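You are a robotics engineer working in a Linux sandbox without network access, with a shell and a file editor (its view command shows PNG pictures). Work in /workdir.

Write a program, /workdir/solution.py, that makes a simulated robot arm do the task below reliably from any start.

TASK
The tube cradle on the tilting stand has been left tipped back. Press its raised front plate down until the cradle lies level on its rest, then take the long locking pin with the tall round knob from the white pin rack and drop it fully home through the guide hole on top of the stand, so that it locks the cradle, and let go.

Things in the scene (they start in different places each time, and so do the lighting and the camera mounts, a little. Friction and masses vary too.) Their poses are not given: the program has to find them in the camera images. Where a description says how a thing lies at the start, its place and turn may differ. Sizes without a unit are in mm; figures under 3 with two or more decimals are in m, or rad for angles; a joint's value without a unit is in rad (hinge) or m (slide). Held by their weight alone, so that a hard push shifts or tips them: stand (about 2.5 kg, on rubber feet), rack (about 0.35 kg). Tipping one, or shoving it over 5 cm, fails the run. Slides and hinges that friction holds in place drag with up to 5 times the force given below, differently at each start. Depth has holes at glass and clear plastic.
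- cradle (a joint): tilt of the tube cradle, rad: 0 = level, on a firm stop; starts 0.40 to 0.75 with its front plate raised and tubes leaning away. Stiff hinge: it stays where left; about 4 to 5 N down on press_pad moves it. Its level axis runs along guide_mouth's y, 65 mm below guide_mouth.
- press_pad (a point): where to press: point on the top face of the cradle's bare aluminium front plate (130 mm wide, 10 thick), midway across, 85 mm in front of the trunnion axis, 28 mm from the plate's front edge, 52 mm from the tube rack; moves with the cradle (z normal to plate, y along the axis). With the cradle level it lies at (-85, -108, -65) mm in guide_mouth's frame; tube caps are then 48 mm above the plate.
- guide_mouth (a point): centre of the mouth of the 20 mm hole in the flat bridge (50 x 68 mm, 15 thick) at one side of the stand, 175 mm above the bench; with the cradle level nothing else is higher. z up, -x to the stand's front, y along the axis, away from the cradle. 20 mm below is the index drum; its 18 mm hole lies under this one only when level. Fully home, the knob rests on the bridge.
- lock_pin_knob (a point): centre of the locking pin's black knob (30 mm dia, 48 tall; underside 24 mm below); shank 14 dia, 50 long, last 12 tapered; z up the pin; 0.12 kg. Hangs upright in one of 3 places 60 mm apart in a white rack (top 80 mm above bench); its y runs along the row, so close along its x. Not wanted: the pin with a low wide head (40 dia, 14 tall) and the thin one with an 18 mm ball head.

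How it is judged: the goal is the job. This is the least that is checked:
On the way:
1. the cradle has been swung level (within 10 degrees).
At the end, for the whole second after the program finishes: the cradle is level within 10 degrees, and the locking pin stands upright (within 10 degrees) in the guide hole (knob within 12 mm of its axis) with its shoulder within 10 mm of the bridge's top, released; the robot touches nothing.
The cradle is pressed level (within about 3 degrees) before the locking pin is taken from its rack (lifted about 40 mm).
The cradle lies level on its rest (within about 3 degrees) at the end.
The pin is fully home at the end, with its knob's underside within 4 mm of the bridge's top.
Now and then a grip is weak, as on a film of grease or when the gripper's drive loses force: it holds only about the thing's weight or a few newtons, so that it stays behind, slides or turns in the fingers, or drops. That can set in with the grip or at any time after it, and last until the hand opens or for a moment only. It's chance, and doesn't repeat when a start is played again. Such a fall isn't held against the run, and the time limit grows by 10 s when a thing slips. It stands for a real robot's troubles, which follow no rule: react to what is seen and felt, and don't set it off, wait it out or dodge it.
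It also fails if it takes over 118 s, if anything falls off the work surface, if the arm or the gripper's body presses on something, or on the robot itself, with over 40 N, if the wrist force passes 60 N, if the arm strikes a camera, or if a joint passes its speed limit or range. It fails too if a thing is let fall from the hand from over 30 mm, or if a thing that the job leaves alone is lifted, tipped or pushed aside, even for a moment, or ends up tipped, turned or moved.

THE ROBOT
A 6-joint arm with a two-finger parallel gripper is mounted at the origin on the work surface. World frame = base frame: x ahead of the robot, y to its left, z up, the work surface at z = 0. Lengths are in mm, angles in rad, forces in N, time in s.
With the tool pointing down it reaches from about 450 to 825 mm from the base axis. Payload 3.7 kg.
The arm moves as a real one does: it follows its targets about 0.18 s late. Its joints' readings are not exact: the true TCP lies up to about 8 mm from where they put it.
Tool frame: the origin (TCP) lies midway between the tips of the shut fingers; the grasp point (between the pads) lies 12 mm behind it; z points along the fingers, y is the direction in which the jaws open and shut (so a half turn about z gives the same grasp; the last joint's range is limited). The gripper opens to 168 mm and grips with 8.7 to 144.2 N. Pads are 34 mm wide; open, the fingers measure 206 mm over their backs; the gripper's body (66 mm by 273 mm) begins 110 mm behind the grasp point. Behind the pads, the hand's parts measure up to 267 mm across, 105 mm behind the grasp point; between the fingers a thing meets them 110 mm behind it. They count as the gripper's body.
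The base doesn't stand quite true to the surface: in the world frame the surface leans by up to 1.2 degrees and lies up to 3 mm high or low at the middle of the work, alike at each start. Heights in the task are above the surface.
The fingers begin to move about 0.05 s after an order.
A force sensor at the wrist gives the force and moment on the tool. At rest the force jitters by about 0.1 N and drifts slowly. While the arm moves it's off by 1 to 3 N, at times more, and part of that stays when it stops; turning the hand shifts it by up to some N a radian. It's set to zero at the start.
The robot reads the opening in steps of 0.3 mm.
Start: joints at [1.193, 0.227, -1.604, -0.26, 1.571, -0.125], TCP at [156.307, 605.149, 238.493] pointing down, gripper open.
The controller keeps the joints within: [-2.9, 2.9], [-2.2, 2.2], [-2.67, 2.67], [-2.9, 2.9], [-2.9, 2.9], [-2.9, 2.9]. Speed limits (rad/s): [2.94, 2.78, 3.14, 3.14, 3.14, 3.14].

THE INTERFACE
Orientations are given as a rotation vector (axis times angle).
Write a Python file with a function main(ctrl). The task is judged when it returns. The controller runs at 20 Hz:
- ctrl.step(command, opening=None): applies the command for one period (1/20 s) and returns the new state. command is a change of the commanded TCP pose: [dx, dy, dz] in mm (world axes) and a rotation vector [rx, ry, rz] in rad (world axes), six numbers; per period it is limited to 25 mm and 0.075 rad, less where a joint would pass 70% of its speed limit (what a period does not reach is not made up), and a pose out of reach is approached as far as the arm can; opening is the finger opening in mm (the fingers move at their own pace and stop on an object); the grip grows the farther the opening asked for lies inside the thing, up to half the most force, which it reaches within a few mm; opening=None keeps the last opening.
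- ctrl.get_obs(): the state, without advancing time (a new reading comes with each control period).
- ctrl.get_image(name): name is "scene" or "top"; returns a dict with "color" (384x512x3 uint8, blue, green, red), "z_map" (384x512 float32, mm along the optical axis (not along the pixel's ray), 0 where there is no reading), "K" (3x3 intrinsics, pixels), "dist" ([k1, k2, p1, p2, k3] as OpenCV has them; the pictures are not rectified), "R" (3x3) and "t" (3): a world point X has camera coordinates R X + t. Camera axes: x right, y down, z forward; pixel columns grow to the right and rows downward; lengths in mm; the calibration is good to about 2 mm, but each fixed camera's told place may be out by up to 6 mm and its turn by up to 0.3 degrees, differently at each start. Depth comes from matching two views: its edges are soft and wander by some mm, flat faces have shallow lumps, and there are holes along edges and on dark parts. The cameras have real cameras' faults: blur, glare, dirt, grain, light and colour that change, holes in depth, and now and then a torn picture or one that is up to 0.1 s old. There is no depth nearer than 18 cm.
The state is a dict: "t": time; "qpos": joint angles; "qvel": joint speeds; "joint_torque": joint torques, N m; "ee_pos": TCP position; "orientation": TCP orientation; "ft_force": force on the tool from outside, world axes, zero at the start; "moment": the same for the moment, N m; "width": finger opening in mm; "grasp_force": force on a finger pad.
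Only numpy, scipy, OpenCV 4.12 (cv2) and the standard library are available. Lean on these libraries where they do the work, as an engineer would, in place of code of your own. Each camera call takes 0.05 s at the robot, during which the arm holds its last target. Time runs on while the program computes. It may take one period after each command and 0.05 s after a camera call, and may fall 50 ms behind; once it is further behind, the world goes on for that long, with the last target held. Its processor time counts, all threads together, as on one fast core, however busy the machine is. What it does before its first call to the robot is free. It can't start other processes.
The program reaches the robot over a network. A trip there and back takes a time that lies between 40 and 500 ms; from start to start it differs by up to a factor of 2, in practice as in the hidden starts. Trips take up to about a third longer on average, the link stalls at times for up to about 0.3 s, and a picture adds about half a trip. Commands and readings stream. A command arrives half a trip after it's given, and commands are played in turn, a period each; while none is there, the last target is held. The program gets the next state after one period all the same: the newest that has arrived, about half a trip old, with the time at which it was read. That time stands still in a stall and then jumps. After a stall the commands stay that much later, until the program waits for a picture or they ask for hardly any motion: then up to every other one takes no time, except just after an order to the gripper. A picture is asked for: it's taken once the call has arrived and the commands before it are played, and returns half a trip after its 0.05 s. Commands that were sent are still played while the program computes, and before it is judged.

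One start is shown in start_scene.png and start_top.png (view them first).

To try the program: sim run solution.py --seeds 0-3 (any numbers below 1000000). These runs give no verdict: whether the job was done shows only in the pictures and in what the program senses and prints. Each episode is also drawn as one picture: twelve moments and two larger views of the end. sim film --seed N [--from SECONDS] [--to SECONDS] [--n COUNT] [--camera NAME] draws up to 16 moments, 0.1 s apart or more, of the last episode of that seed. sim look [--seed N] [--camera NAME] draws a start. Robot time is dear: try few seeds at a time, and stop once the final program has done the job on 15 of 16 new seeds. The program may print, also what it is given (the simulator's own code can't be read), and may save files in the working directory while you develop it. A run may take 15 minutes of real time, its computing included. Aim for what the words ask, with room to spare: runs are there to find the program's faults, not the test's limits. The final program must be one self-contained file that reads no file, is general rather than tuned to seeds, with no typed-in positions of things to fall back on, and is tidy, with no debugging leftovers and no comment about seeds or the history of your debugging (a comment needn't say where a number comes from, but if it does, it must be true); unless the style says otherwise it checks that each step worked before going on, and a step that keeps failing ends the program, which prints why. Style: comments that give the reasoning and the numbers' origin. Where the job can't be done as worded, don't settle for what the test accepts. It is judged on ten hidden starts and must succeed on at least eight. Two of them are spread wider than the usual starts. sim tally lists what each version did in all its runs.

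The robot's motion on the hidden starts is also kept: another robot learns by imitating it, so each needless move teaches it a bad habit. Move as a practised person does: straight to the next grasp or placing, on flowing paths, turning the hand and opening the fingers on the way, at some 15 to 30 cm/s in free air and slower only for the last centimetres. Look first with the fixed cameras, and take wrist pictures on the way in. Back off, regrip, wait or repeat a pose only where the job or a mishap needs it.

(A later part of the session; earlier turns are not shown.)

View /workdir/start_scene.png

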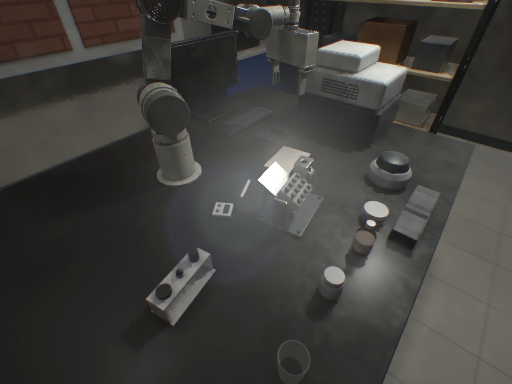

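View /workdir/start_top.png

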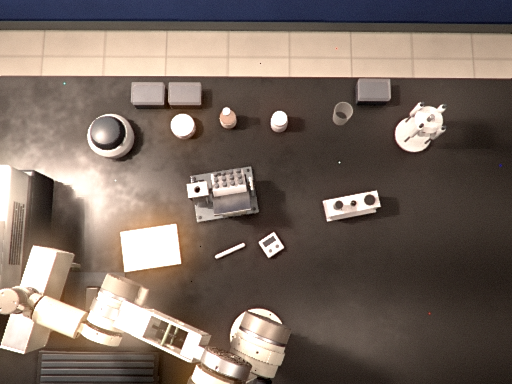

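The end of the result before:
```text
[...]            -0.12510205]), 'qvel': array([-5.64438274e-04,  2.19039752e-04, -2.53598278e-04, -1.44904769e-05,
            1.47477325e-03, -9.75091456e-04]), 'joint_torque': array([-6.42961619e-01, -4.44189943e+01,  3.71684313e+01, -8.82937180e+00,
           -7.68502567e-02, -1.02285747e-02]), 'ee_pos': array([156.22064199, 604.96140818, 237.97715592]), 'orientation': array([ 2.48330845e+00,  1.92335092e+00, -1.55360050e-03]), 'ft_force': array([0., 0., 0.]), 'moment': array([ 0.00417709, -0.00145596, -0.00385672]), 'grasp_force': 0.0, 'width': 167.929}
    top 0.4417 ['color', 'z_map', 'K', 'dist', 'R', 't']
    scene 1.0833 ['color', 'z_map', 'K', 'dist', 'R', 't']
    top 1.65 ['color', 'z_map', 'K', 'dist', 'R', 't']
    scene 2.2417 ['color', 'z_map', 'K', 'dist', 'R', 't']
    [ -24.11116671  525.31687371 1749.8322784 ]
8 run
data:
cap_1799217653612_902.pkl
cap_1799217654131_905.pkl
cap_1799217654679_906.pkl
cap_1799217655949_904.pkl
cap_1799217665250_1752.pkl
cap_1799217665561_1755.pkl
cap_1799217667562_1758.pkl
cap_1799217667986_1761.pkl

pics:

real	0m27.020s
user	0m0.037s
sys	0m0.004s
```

```bash
cd /workdir; cat > v.py <<'E'
import pickle,glob,numpy as np,cv2
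np.set_printoptions(precision=3,suppress=True,linewidth=150)
fs=sorted(glob.glob('data/cap*'))
T=[];S=[]
for f in fs:
    o,ims=pickle.load(open(f,'rb'))
    T.append(ims[0][1]['color']);S.append(ims[1][1]['color'])
    for n,im in ims[:2]:
        print(n,im['K'][[0,1,0,1],[0,1,2,2]],im['dist'],-im['R'].T@im['t'],im['R'][2])
g=lambda L:np.vstack([np.hstack(L[i:i+3]) for i in (0,3,6)])
cv2.imwrite('a.png',g(T+[T[0]*0]));cv2.imwrite('b.png',g(S+[S[0]*0]))
E
python3 v.py
```

View /workdir/a.png

View /workdir/b.png

```text
top [487.04 487.04 267.66 199.82] [-0.015  0.     0.     0.     0.   ] [ 198.036  -18.335 1832.463] [ 0.18   0.001 -0.984]
scene [262.364 262.364 255.5   191.5  ] [-0.006  0.     0.     0.     0.   ] [ 900.898 -521.342  679.658] [-0.492  0.614 -0.617]
top [487.04 487.04 267.66 199.82] [-0.015  0.     0.     0.     0.   ] [ 209.539   -1.373 1837.592] [ 0.178 -0.018 -0.984]
scene [262.364 262.364 255.5   191.5  ] [-0.006  0.     0.     0.     0.   ] [ 917.75  -493.743  703.534] [-0.504  0.563 -0.655]
top [487.04 487.04 267.66 199.82] [-0.015  0.     0.     0.     0.   ] [ 222.58   -18.171 1838.338] [ 0.156  0.005 -0.988]
scene [262.364 262.364 255.5   191.5  ] [-0.006  0.     0.     0.     0.   ] [ 916.992 -509.183  704.838] [-0.498  0.573 -0.651]
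top [487.04 487.04 267.66 199.82] [-0.015  0.     0.     0.     0.   ] [ 215.244  -28.932 1811.172] [ 0.174 -0.003 -0.985]
scene [262.364 262.364 255.5   191.5  ] [-0.006  0.     0.     0.     0.   ] [ 898.644 -499.884  718.043] [-0.488  0.576 -0.656]
top [487.04 487.04 267.66 199.82] [-0.015  0.     0.     0.     0.   ] [ 199.14   -31.434 1835.852] [ 0.18   0.009 -0.984]
scene [262.364 262.364 255.5   191.5  ] [-0.006  0.     0.     0.     0.   ] [ 914.558 -484.1    704.483] [-0.521  0.577 -0.629]
top [487.04 487.04 267.66 199.82] [-0.015  0.     0.     0.     0.   ] [ 207.863   -6.502 1823.372] [ 0.172 -0.014 -0.985]
scene [262.364 262.364 255.5   191.5  ] [-0.006  0.     0.     0.     0.   ] [ 904.776 -512.105  703.843] [-0.483  0.598 -0.64 ]
top [487.04 487.04 267.66 199.82] [-0.015  0.     0.     0.     0.   ] [ 235.061  -32.497 1825.429] [ 0.164 -0.003 -0.986]
scene [262.364 262.364 255.5   191.5  ] [-0.006  0.     0.     0.     0.   ] [ 900.201 -505.691  710.568] [-0.487  0.593 -0.641]
top [487.04 487.04 267.66 199.82] [-0.015  0.     0.     0.     0.   ] [ 194.608  -27.78  1816.537] [ 0.184  0.01  -0.983]
scene [262.364 262.364 255.5   191.5  ] [-0.006  0.     0.     0.     0.   ] [ 892.345 -517.11   679.112] [-0.486  0.602 -0.634]
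```

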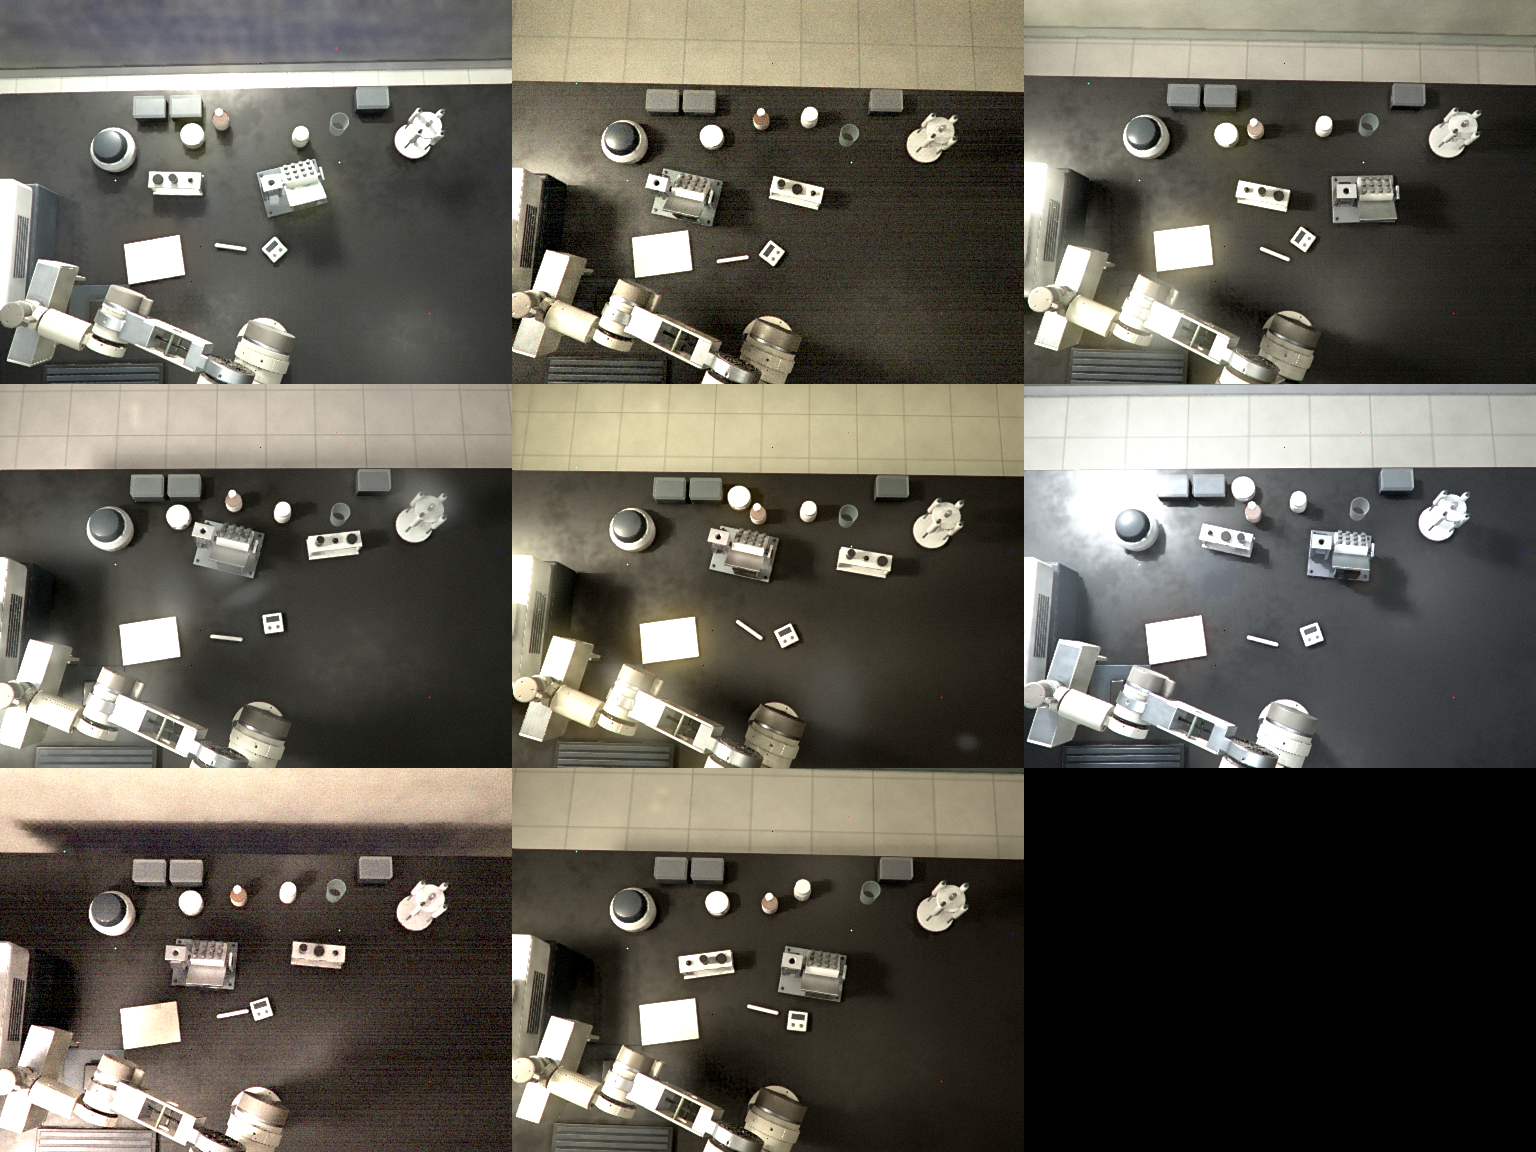

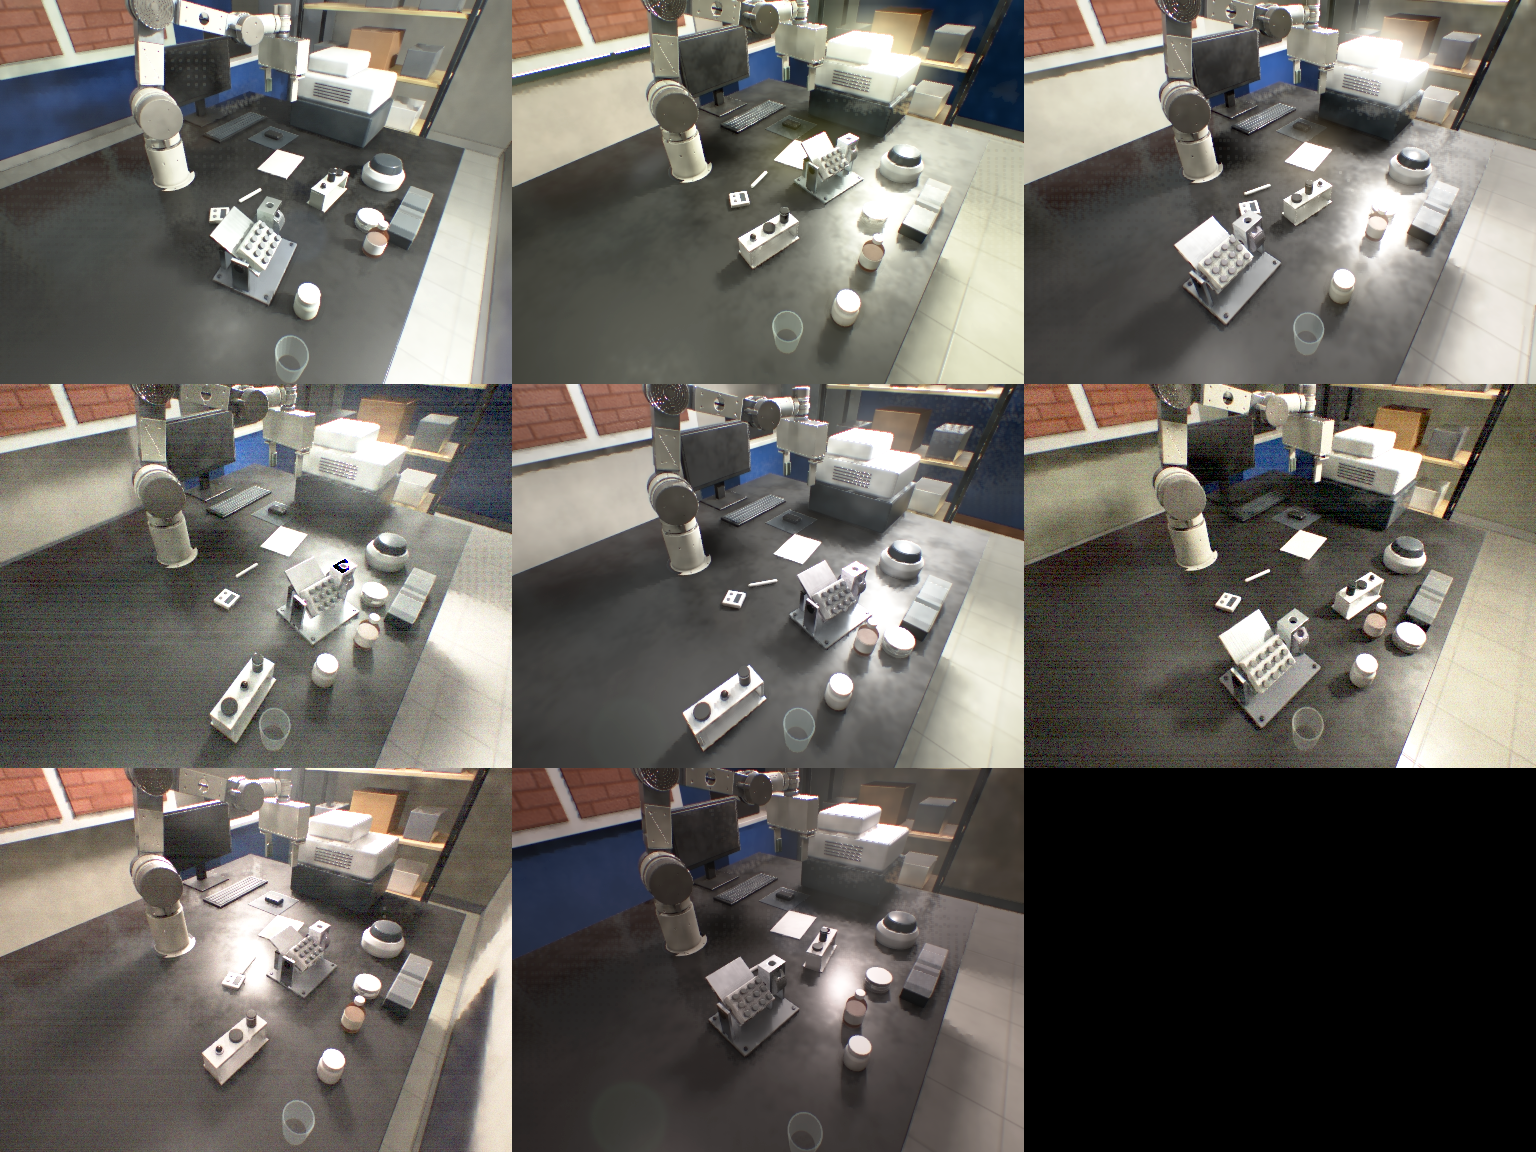

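```bash
cd /workdir; cat > lib.py <<'E'
import pickle,glob,numpy as np,cv2
np.set_printoptions(precision=3,suppress=True,linewidth=150)
fs=sorted(glob.glob('data/cap*'))
def load(i): return pickle.load(open(fs[i],'rb'))[1]
def cloud(im):
    h,w=im['z_map'].shape
    uv=np.stack(np.meshgrid(np.arange(w),np.arange(h)),-1).reshape(-1,1,2).astype(np.float64)
    n=cv2.undistortPoints(uv,im['K'],np.array(im['dist'])).reshape(h,w,2)
    z=im['z_map'];P=np.dstack([n*z[...,None],z])
    return (P-im['t'])@im['R'], z>0
def proj(im,X):
    return cv2.projectPoints(np.array(X,float).reshape(-1,3),cv2.Rodrigues(im['R'])[0],im['t'],im['K'],np.array(im['dist']))[0].reshape(-1,2)
def hm(im):
    P,v=cloud(im);c=cv2.applyColorMap(np.clip((P[...,2]+20)*255/220,0,255).astype(np.uint8),cv2.COLORMAP_TURBO);c[~v]=0;return c
E
cat > v.py <<'E'
from lib import *
rows=[]
for i in (1,2,4):
    ims=load(i);im=ims[0][1]
    rows.append(np.hstack([cv2.resize(x[110:240,120:400],None,fx=3.4,fy=3.4,interpolation=f) for x,f in((im['color'],cv2.INTER_CUBIC),(hm(im),cv2.INTER_NEAREST))]))
cv2.imwrite('a.png',np.vstack(rows))
rows=[]
for i in (2,4):
    ims=load(i);im=ims[1][1]
    rows.append(np.hstack([cv2.resize(x[150:370,140:400],None,fx=3.4,fy=3.4,interpolation=f) for x,f in((im['color'],cv2.INTER_CUBIC),(hm(im),cv2.INTER_NEAREST))]))
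cv2.imwrite('b.png',np.vstack(rows))
E
python3 v.py
```

View /workdir/a.png

View /workdir/b.png

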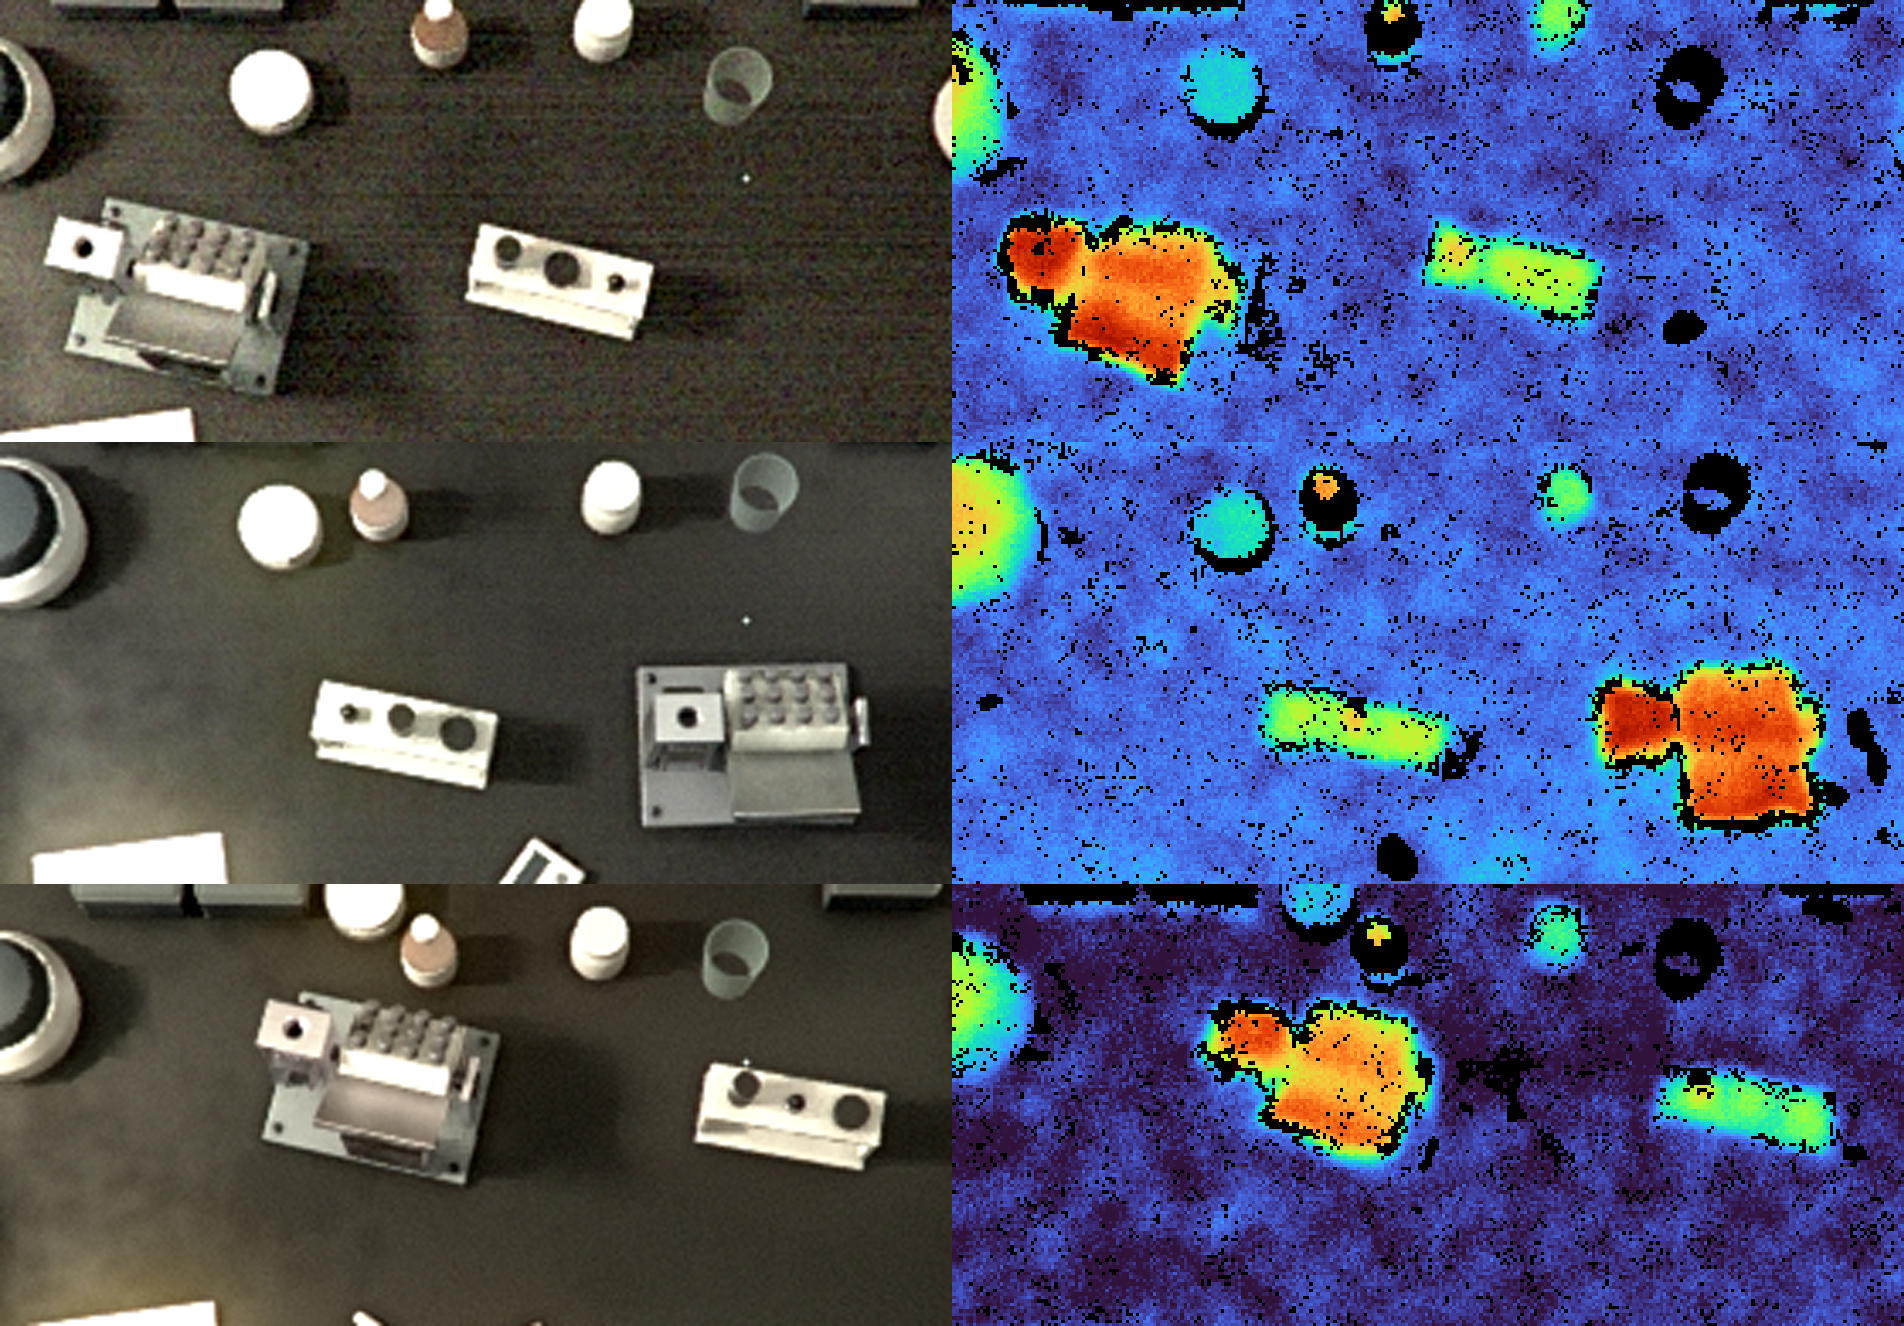

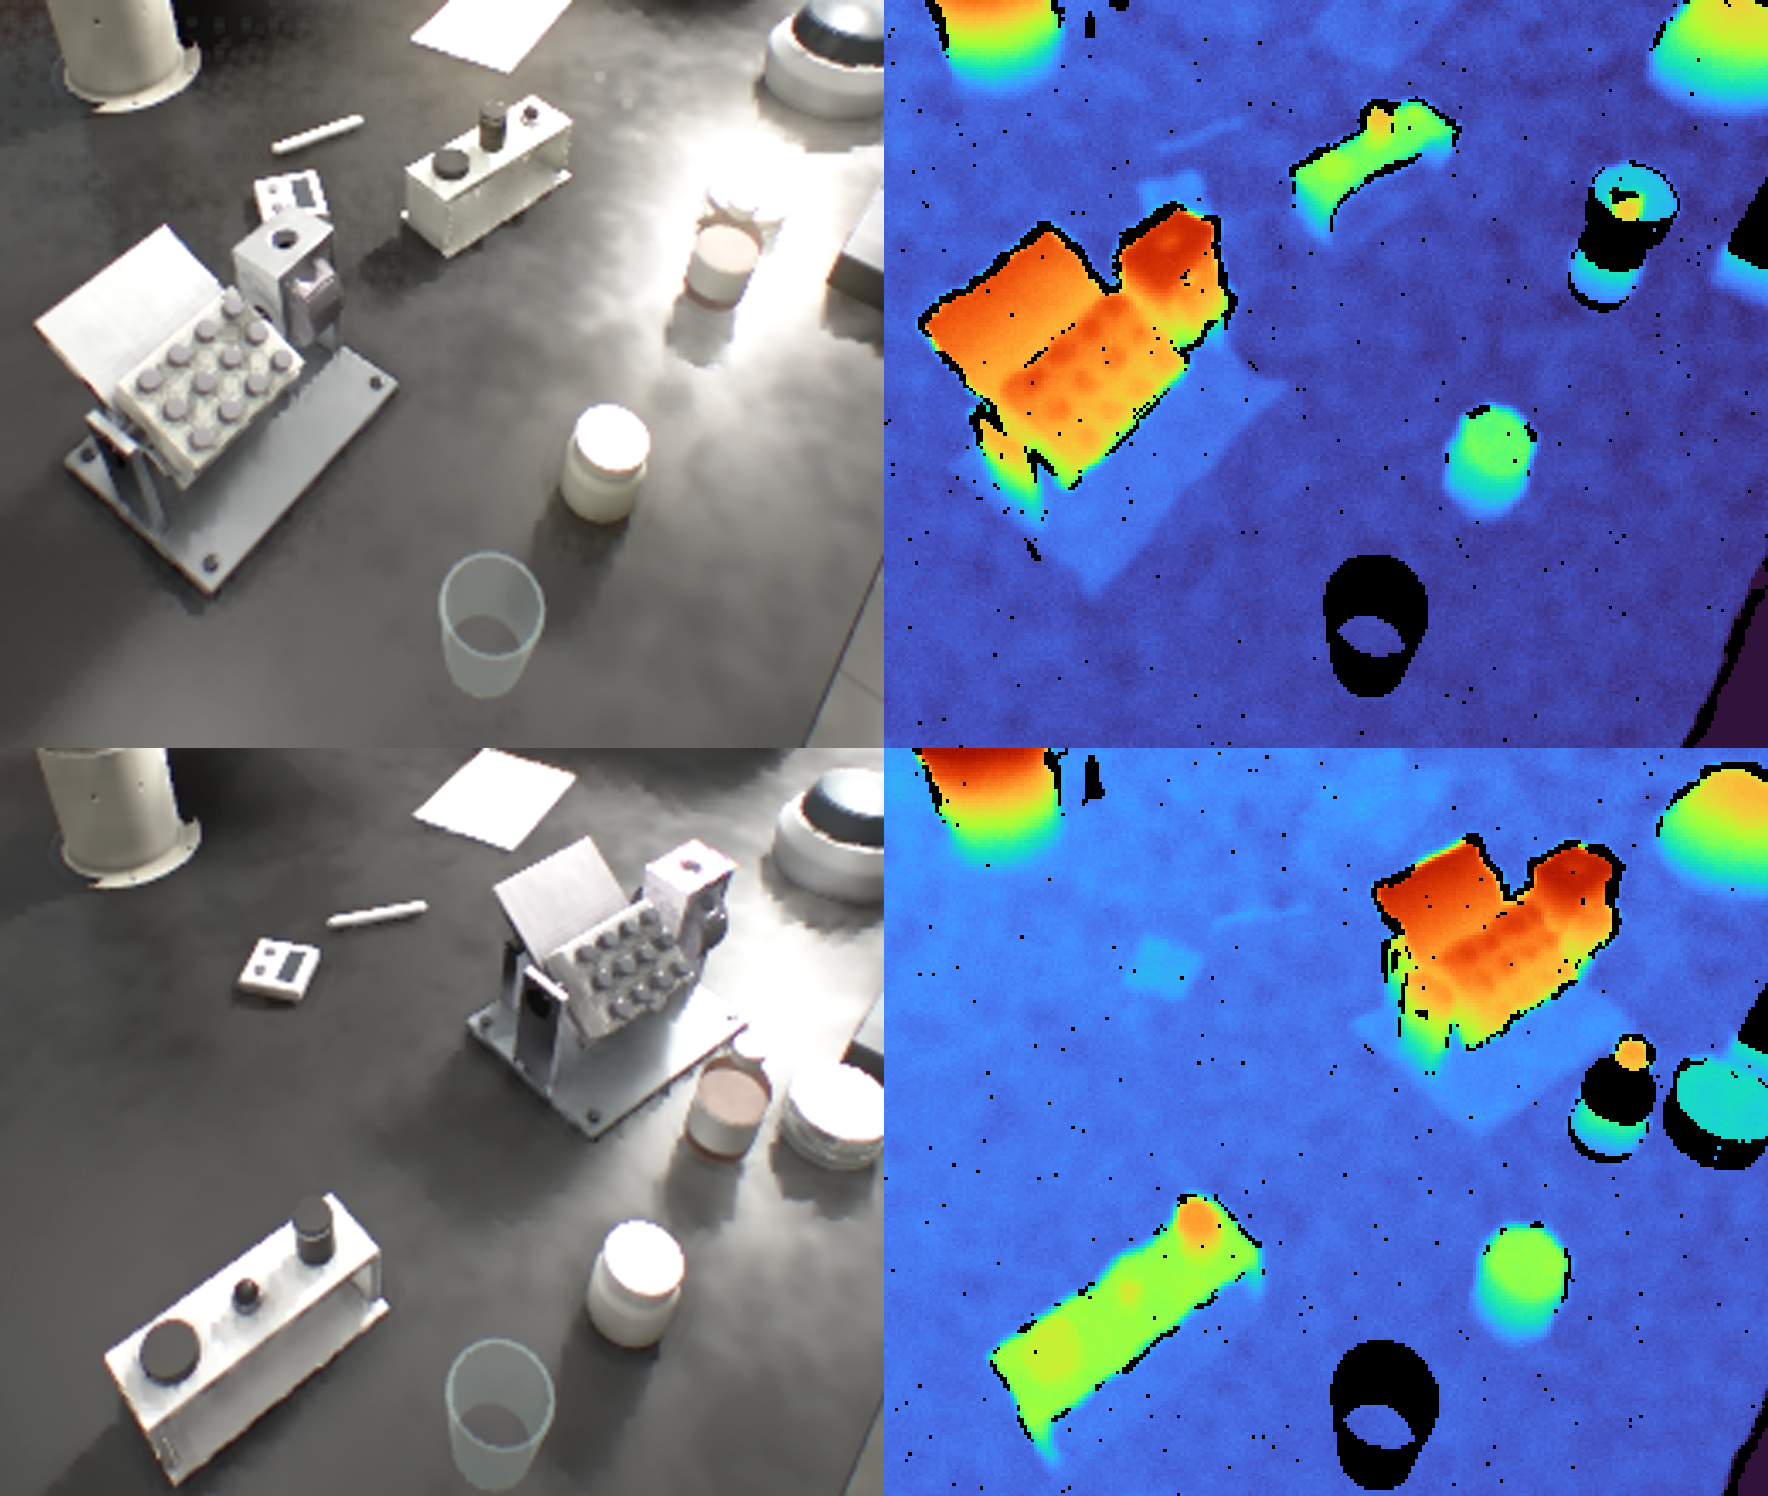

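```bash
cd /workdir; sim look --seed 0 --camera foo; cat > v.py <<'E'
from lib import *
def plane(im):
    P,v=cloud(im)
    m=v&(P[...,0]>300)&(P[...,0]<850)&(abs(P[...,1])<450)&(abs(P[...,2])<40)
    p=P[m];A=np.c_[p[:,0]-600,p[:,1],np.ones(len(p))];k=np.ones(len(p),bool)
    for th in (15,10,7,7):
        c=np.linalg.lstsq(A[k],p[k,2],rcond=None)[0];r=p[:,2]-A@c;k=abs(r)<th
    return np.r_[np.degrees(c[:2]),c[2],r[k].std()]
for i in range(8):
    ims=load(i);print(*[plane(im) for n,im in ims])
E
python3 v.py
```

```text
[-0.777  0.285  0.652  3.81 ] [-0.749  0.162 -1.801  2.132] [-1.072  0.269 -0.107  3.766] [-0.749  0.193 -1.74   2.147]
[-0.764  0.205  4.205  3.773] [-0.79   0.335  0.715  2.172] [-1.041  0.277  4.531  3.819] [-0.832  0.325  0.738  2.157]
[-1.203 -0.176  9.763  3.789] [-0.847 -0.142 -1.955  2.264] [-1.129 -0.301  9.507  3.789] [-0.826 -0.13  -1.873  2.221]
[-0.817  0.123 -2.365  3.779] [-1.039  0.261 12.253  2.262] [-0.987  0.031 -1.853  3.787] [-1.052  0.238 12.196  2.197]
[ -0.693  -0.146 -11.478   3.797] [-0.962  0.07   9.304  2.284] [ -0.67   -0.046 -10.826   3.791] [-0.937  0.045  9.165  2.26 ]
[ -0.877  -0.015 -11.469   3.779] [-0.975 -0.123 -2.713  2.248] [ -0.702   0.102 -10.979   3.774] [-1.004 -0.117 -2.621  2.27 ]
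[-0.995 -0.233 11.742  3.796] [-0.744  0.01  -0.987  2.148] [-0.957 -0.252 10.995  3.787] [-0.741 -0.016 -1.022  2.137]
[-0.824  0.096 -1.646  3.788] [-1.059  0.082  6.53   2.065] [-0.541  0.115 -0.522  3.796] [-1.065  0.061  6.418  2.037]
refused: cameras: scene, top
```

```bash
cd /workdir; cat >> lib.py <<'E'
def bench(x,y): return 1.0-0.0157*(x-600)+0.001*y
def back(im,uv,h):
    n=cv2.undistortPoints(np.array(uv,float).reshape(1,1,2),im['K'],np.array(im['dist'])).ravel()
    d=im['R'].T@np.r_[n,1];c=-im['R'].T@im['t'];X=c
    for _ in range(5): X=c+d*((bench(X[0],X[1])+h-c[2])/d[2])
    return X
def ortho(im,o,yaw,h,xr,yr,s=3):
    x,y=np.meshgrid(np.arange(xr[1],xr[0],-1/s),np.arange(yr[1],yr[0],-1/s),indexing='ij')
    X=o[0]+np.cos(yaw)*x-np.sin(yaw)*y;Y=o[1]+np.sin(yaw)*x+np.cos(yaw)*y
    uv=proj(im,np.stack([X,Y,bench(X,Y)+h],-1)).reshape(*x.shape,2).astype(np.float32)
    c=cv2.remap(im['color'],uv[...,0],uv[...,1],cv2.INTER_CUBIC)
    for a in range(-300,300,50):
        r=int((xr[1]-a)*s);cv2.line(c,(0,r),(c.shape[1],r),(0,0,255) if a==0 else (0,160,0),1)
        r=int((yr[1]-a)*s);cv2.line(c,(r,0),(r,c.shape[0]),(0,0,255) if a==0 else (0,160,0),1)
    return c
E
cat > v.py <<'E'
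from lib import *
ims=load(2);im=ims[0][1]
o=back(im,((687.5+.5)/3.4-.5+120,(716-442+.5)/3.4-.5+110),175);print(o)
sc=ims[1][1];o2=back(sc,((285.5)/3.4-.5+140,(239.5)/3.4-.5+150),175);print(o2)
yaw=0.02
cv2.imwrite('a.png',np.vstack([np.hstack([ortho(m,oo,yaw,h,(-130,110),(-230,80),2.5) for h in (175,12)]) for m,oo in ((im,o),(sc,o2))]))
E
python3 v.py
```

View /workdir/a.png

```text
[ 523.093 -196.895  177.011]
[ 522.849 -192.01   177.019]
```

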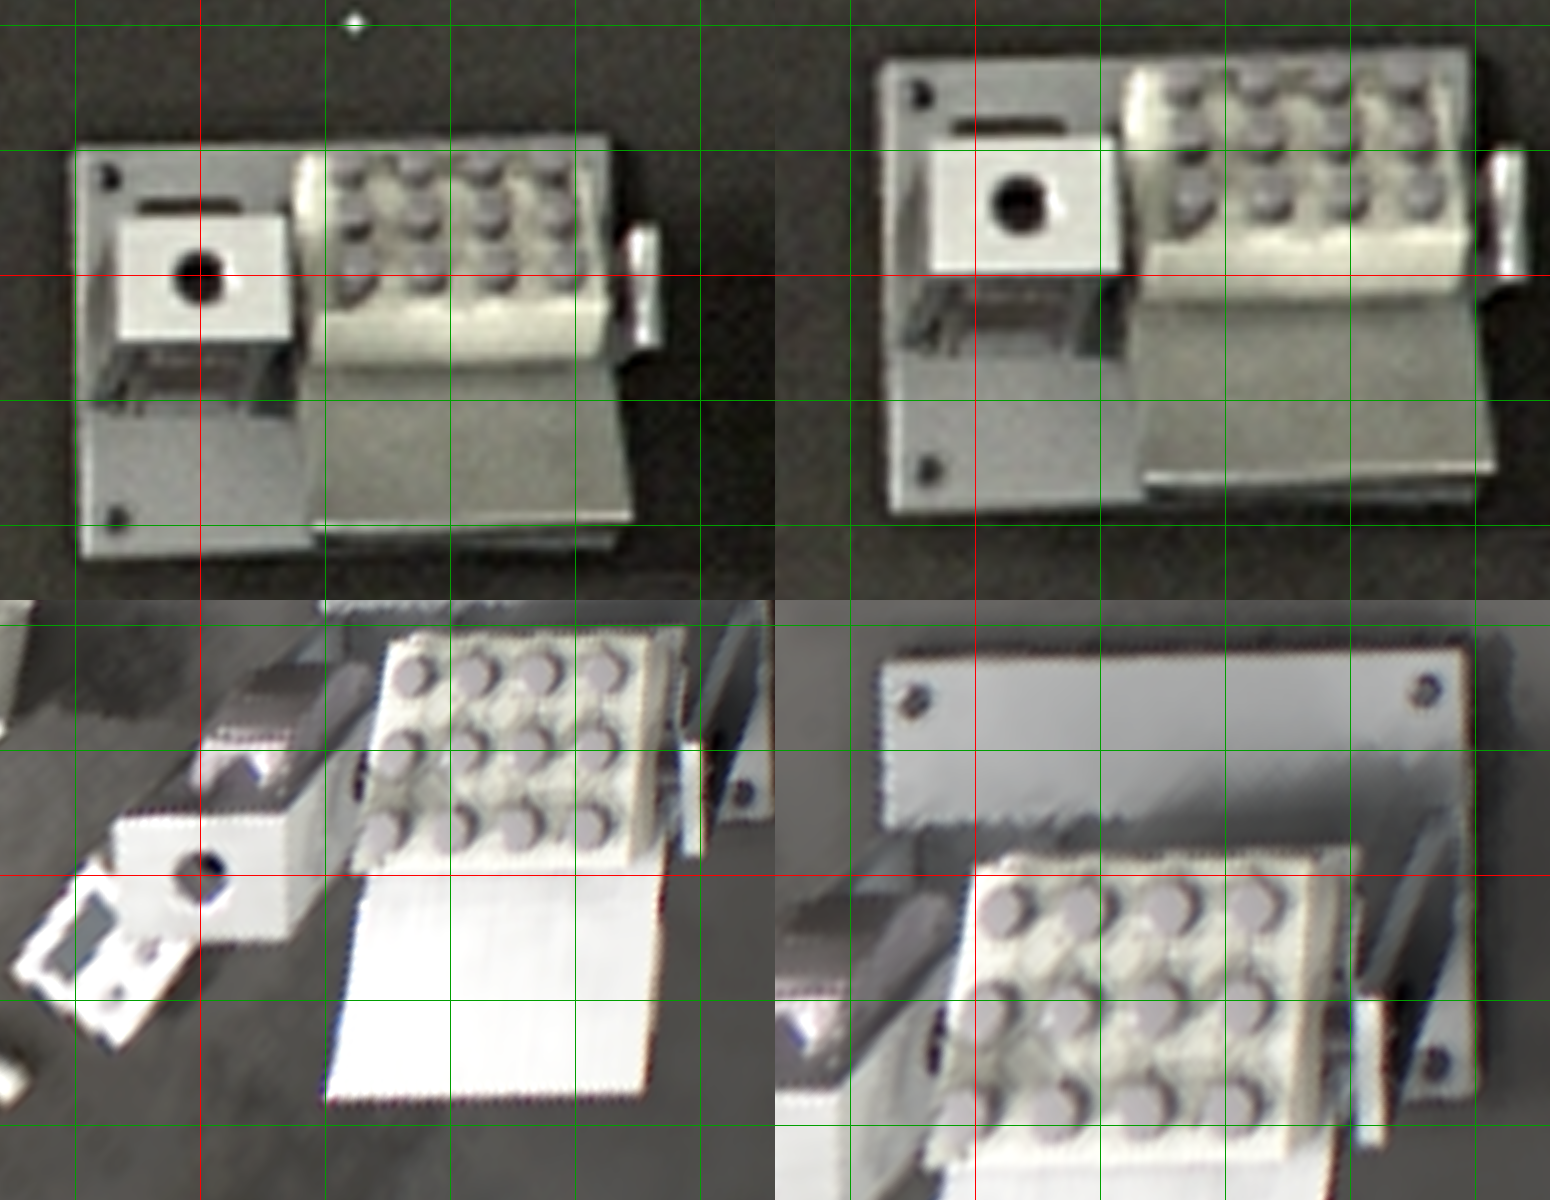

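```bash
cd /workdir; cat > per0.py <<'E'
from lib import *
import time
from scipy import ndimage
CELL=5.;X0,X1,Y0,Y1=250,1000,-650,650
def heights(im):
    P,v=cloud(im)
    m=v&(P[...,0]>300)&(P[...,0]<850)&(abs(P[...,1])<450)&(abs(P[...,2])<40)
    p=P[m];A=np.c_[p[:,0]-600,p[:,1],np.ones(len(p))];k=np.ones(len(p),bool)
    for th in (15,10,7,7):
        c=np.linalg.lstsq(A[k],p[k,2],rcond=None)[0];r=p[:,2]-A@c;k=abs(r)<th
    p=P[v];p[:,2]-=np.c_[p[:,0]-600,p[:,1],np.ones(len(p))]@c
    return p
def hmap(p):
    i=((p[:,0]-X0)/CELL+.5).astype(int);j=((p[:,1]-Y0)/CELL+.5).astype(int)
    H=np.full((int((X1-X0)/CELL),int((Y1-Y0)/CELL)),-99,np.float32)
    k=(i>0)&(j>0)&(i<H.shape[0])&(j<H.shape[1])
    np.maximum.at(H,(i[k],j[k]),p[k,2])
    idx=ndimage.distance_transform_edt(H==-99,return_distances=False,return_indices=True)
    return np.clip(H[tuple(idx)],0,250)
def stand_h(x,y):
    h=np.full(x.shape,np.nan);h[(abs(x)<110)&(y<55)&(y>-215)]=5
    h[(abs(x)<28)&(abs(y)<36)]=170
    m=(y<-43)&(y>-173);h[m&(x>-98)&(x<-30)]=(110-.6*x)[m&(x>-98)&(x<-30)];h[m&(x>=-30)&(x<65)]=145
    return h
def rack_h(x,y):
    h=np.full(x.shape,np.nan);h[(abs(x)<55)&(abs(y)<115)]=0;h[(abs(x)<25)&(abs(y)<88)]=85;return h
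def match(H,f,rad,yaws):
    g=np.arange(-rad,rad+1,CELL);gx,gy=np.meshgrid(g,g,indexing='ij');best=[]
    n=len(g)//2;Hp=cv2.copyMakeBorder(H,n,n,n,n,cv2.BORDER_CONSTANT,value=0)
    for a in yaws:
        T=f(np.cos(a)*gx+np.sin(a)*gy,-np.sin(a)*gx+np.cos(a)*gy);M=np.isfinite(T).astype(np.float32)
        r=cv2.matchTemplate(Hp,np.nan_to_num(T).astype(np.float32),cv2.TM_SQDIFF,mask=M)/M.sum()
        i,j=np.unravel_index(r.argmin(),r.shape);best.append((np.sqrt(r[i,j]),X0+i*CELL,Y0+j*CELL,a))
    return np.array(min(best))
def coarse(im):
    H=hmap(heights(im))
    return match(H,stand_h,245,np.radians(np.arange(-60,61,5))),match(H,rack_h,130,np.radians(np.arange(-90,90,5))),H
if __name__=='__main__':
    rows=[]
    for i in range(8):
        ims=load(i);t=time.time();s,r,H=coarse(ims[0][1]);print(s,r,time.time()-t)
        rows.append(np.hstack([ortho(m[1],r[1:3],r[3],80,(-55,55),(-115,115),2) for m in ims[:2]]))
    cv2.imwrite('a.png',np.hstack([np.vstack(rows[:4]),np.vstack(rows[4:])]))
E
python3 per0.py
```

View /workdir/a.png

```text
[ 35.207 565.    -35.      0.262] [ 27.897 600.    335.     -0.087] 2.131110668182373
[ 46.078 575.    395.     -0.262] [ 29.123 570.    -90.     -0.262] 1.6290011405944824
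[  41.484  520.    -205.       0.087] [ 23.999 525.    100.     -0.175] 1.465085744857788
[ 43.929 705.    195.     -0.262] [  32.18   680.    -285.      -0.087] 1.475381851196289
[ 41.92  690.    205.     -0.262] [  28.939  620.    -335.      -0.262] 1.4083077907562256
[  41.677  655.    -140.      -0.087] [ 30.1   695.    195.     -0.349] 1.3155303001403809
[ 40.366 560.    285.     -0.087] [  27.551  590.    -220.      -0.175] 1.4267032146453857
[ 39.782 540.    -50.     -0.175] [ 30.853 545.    260.      0.175] 1.3100638389587402
```

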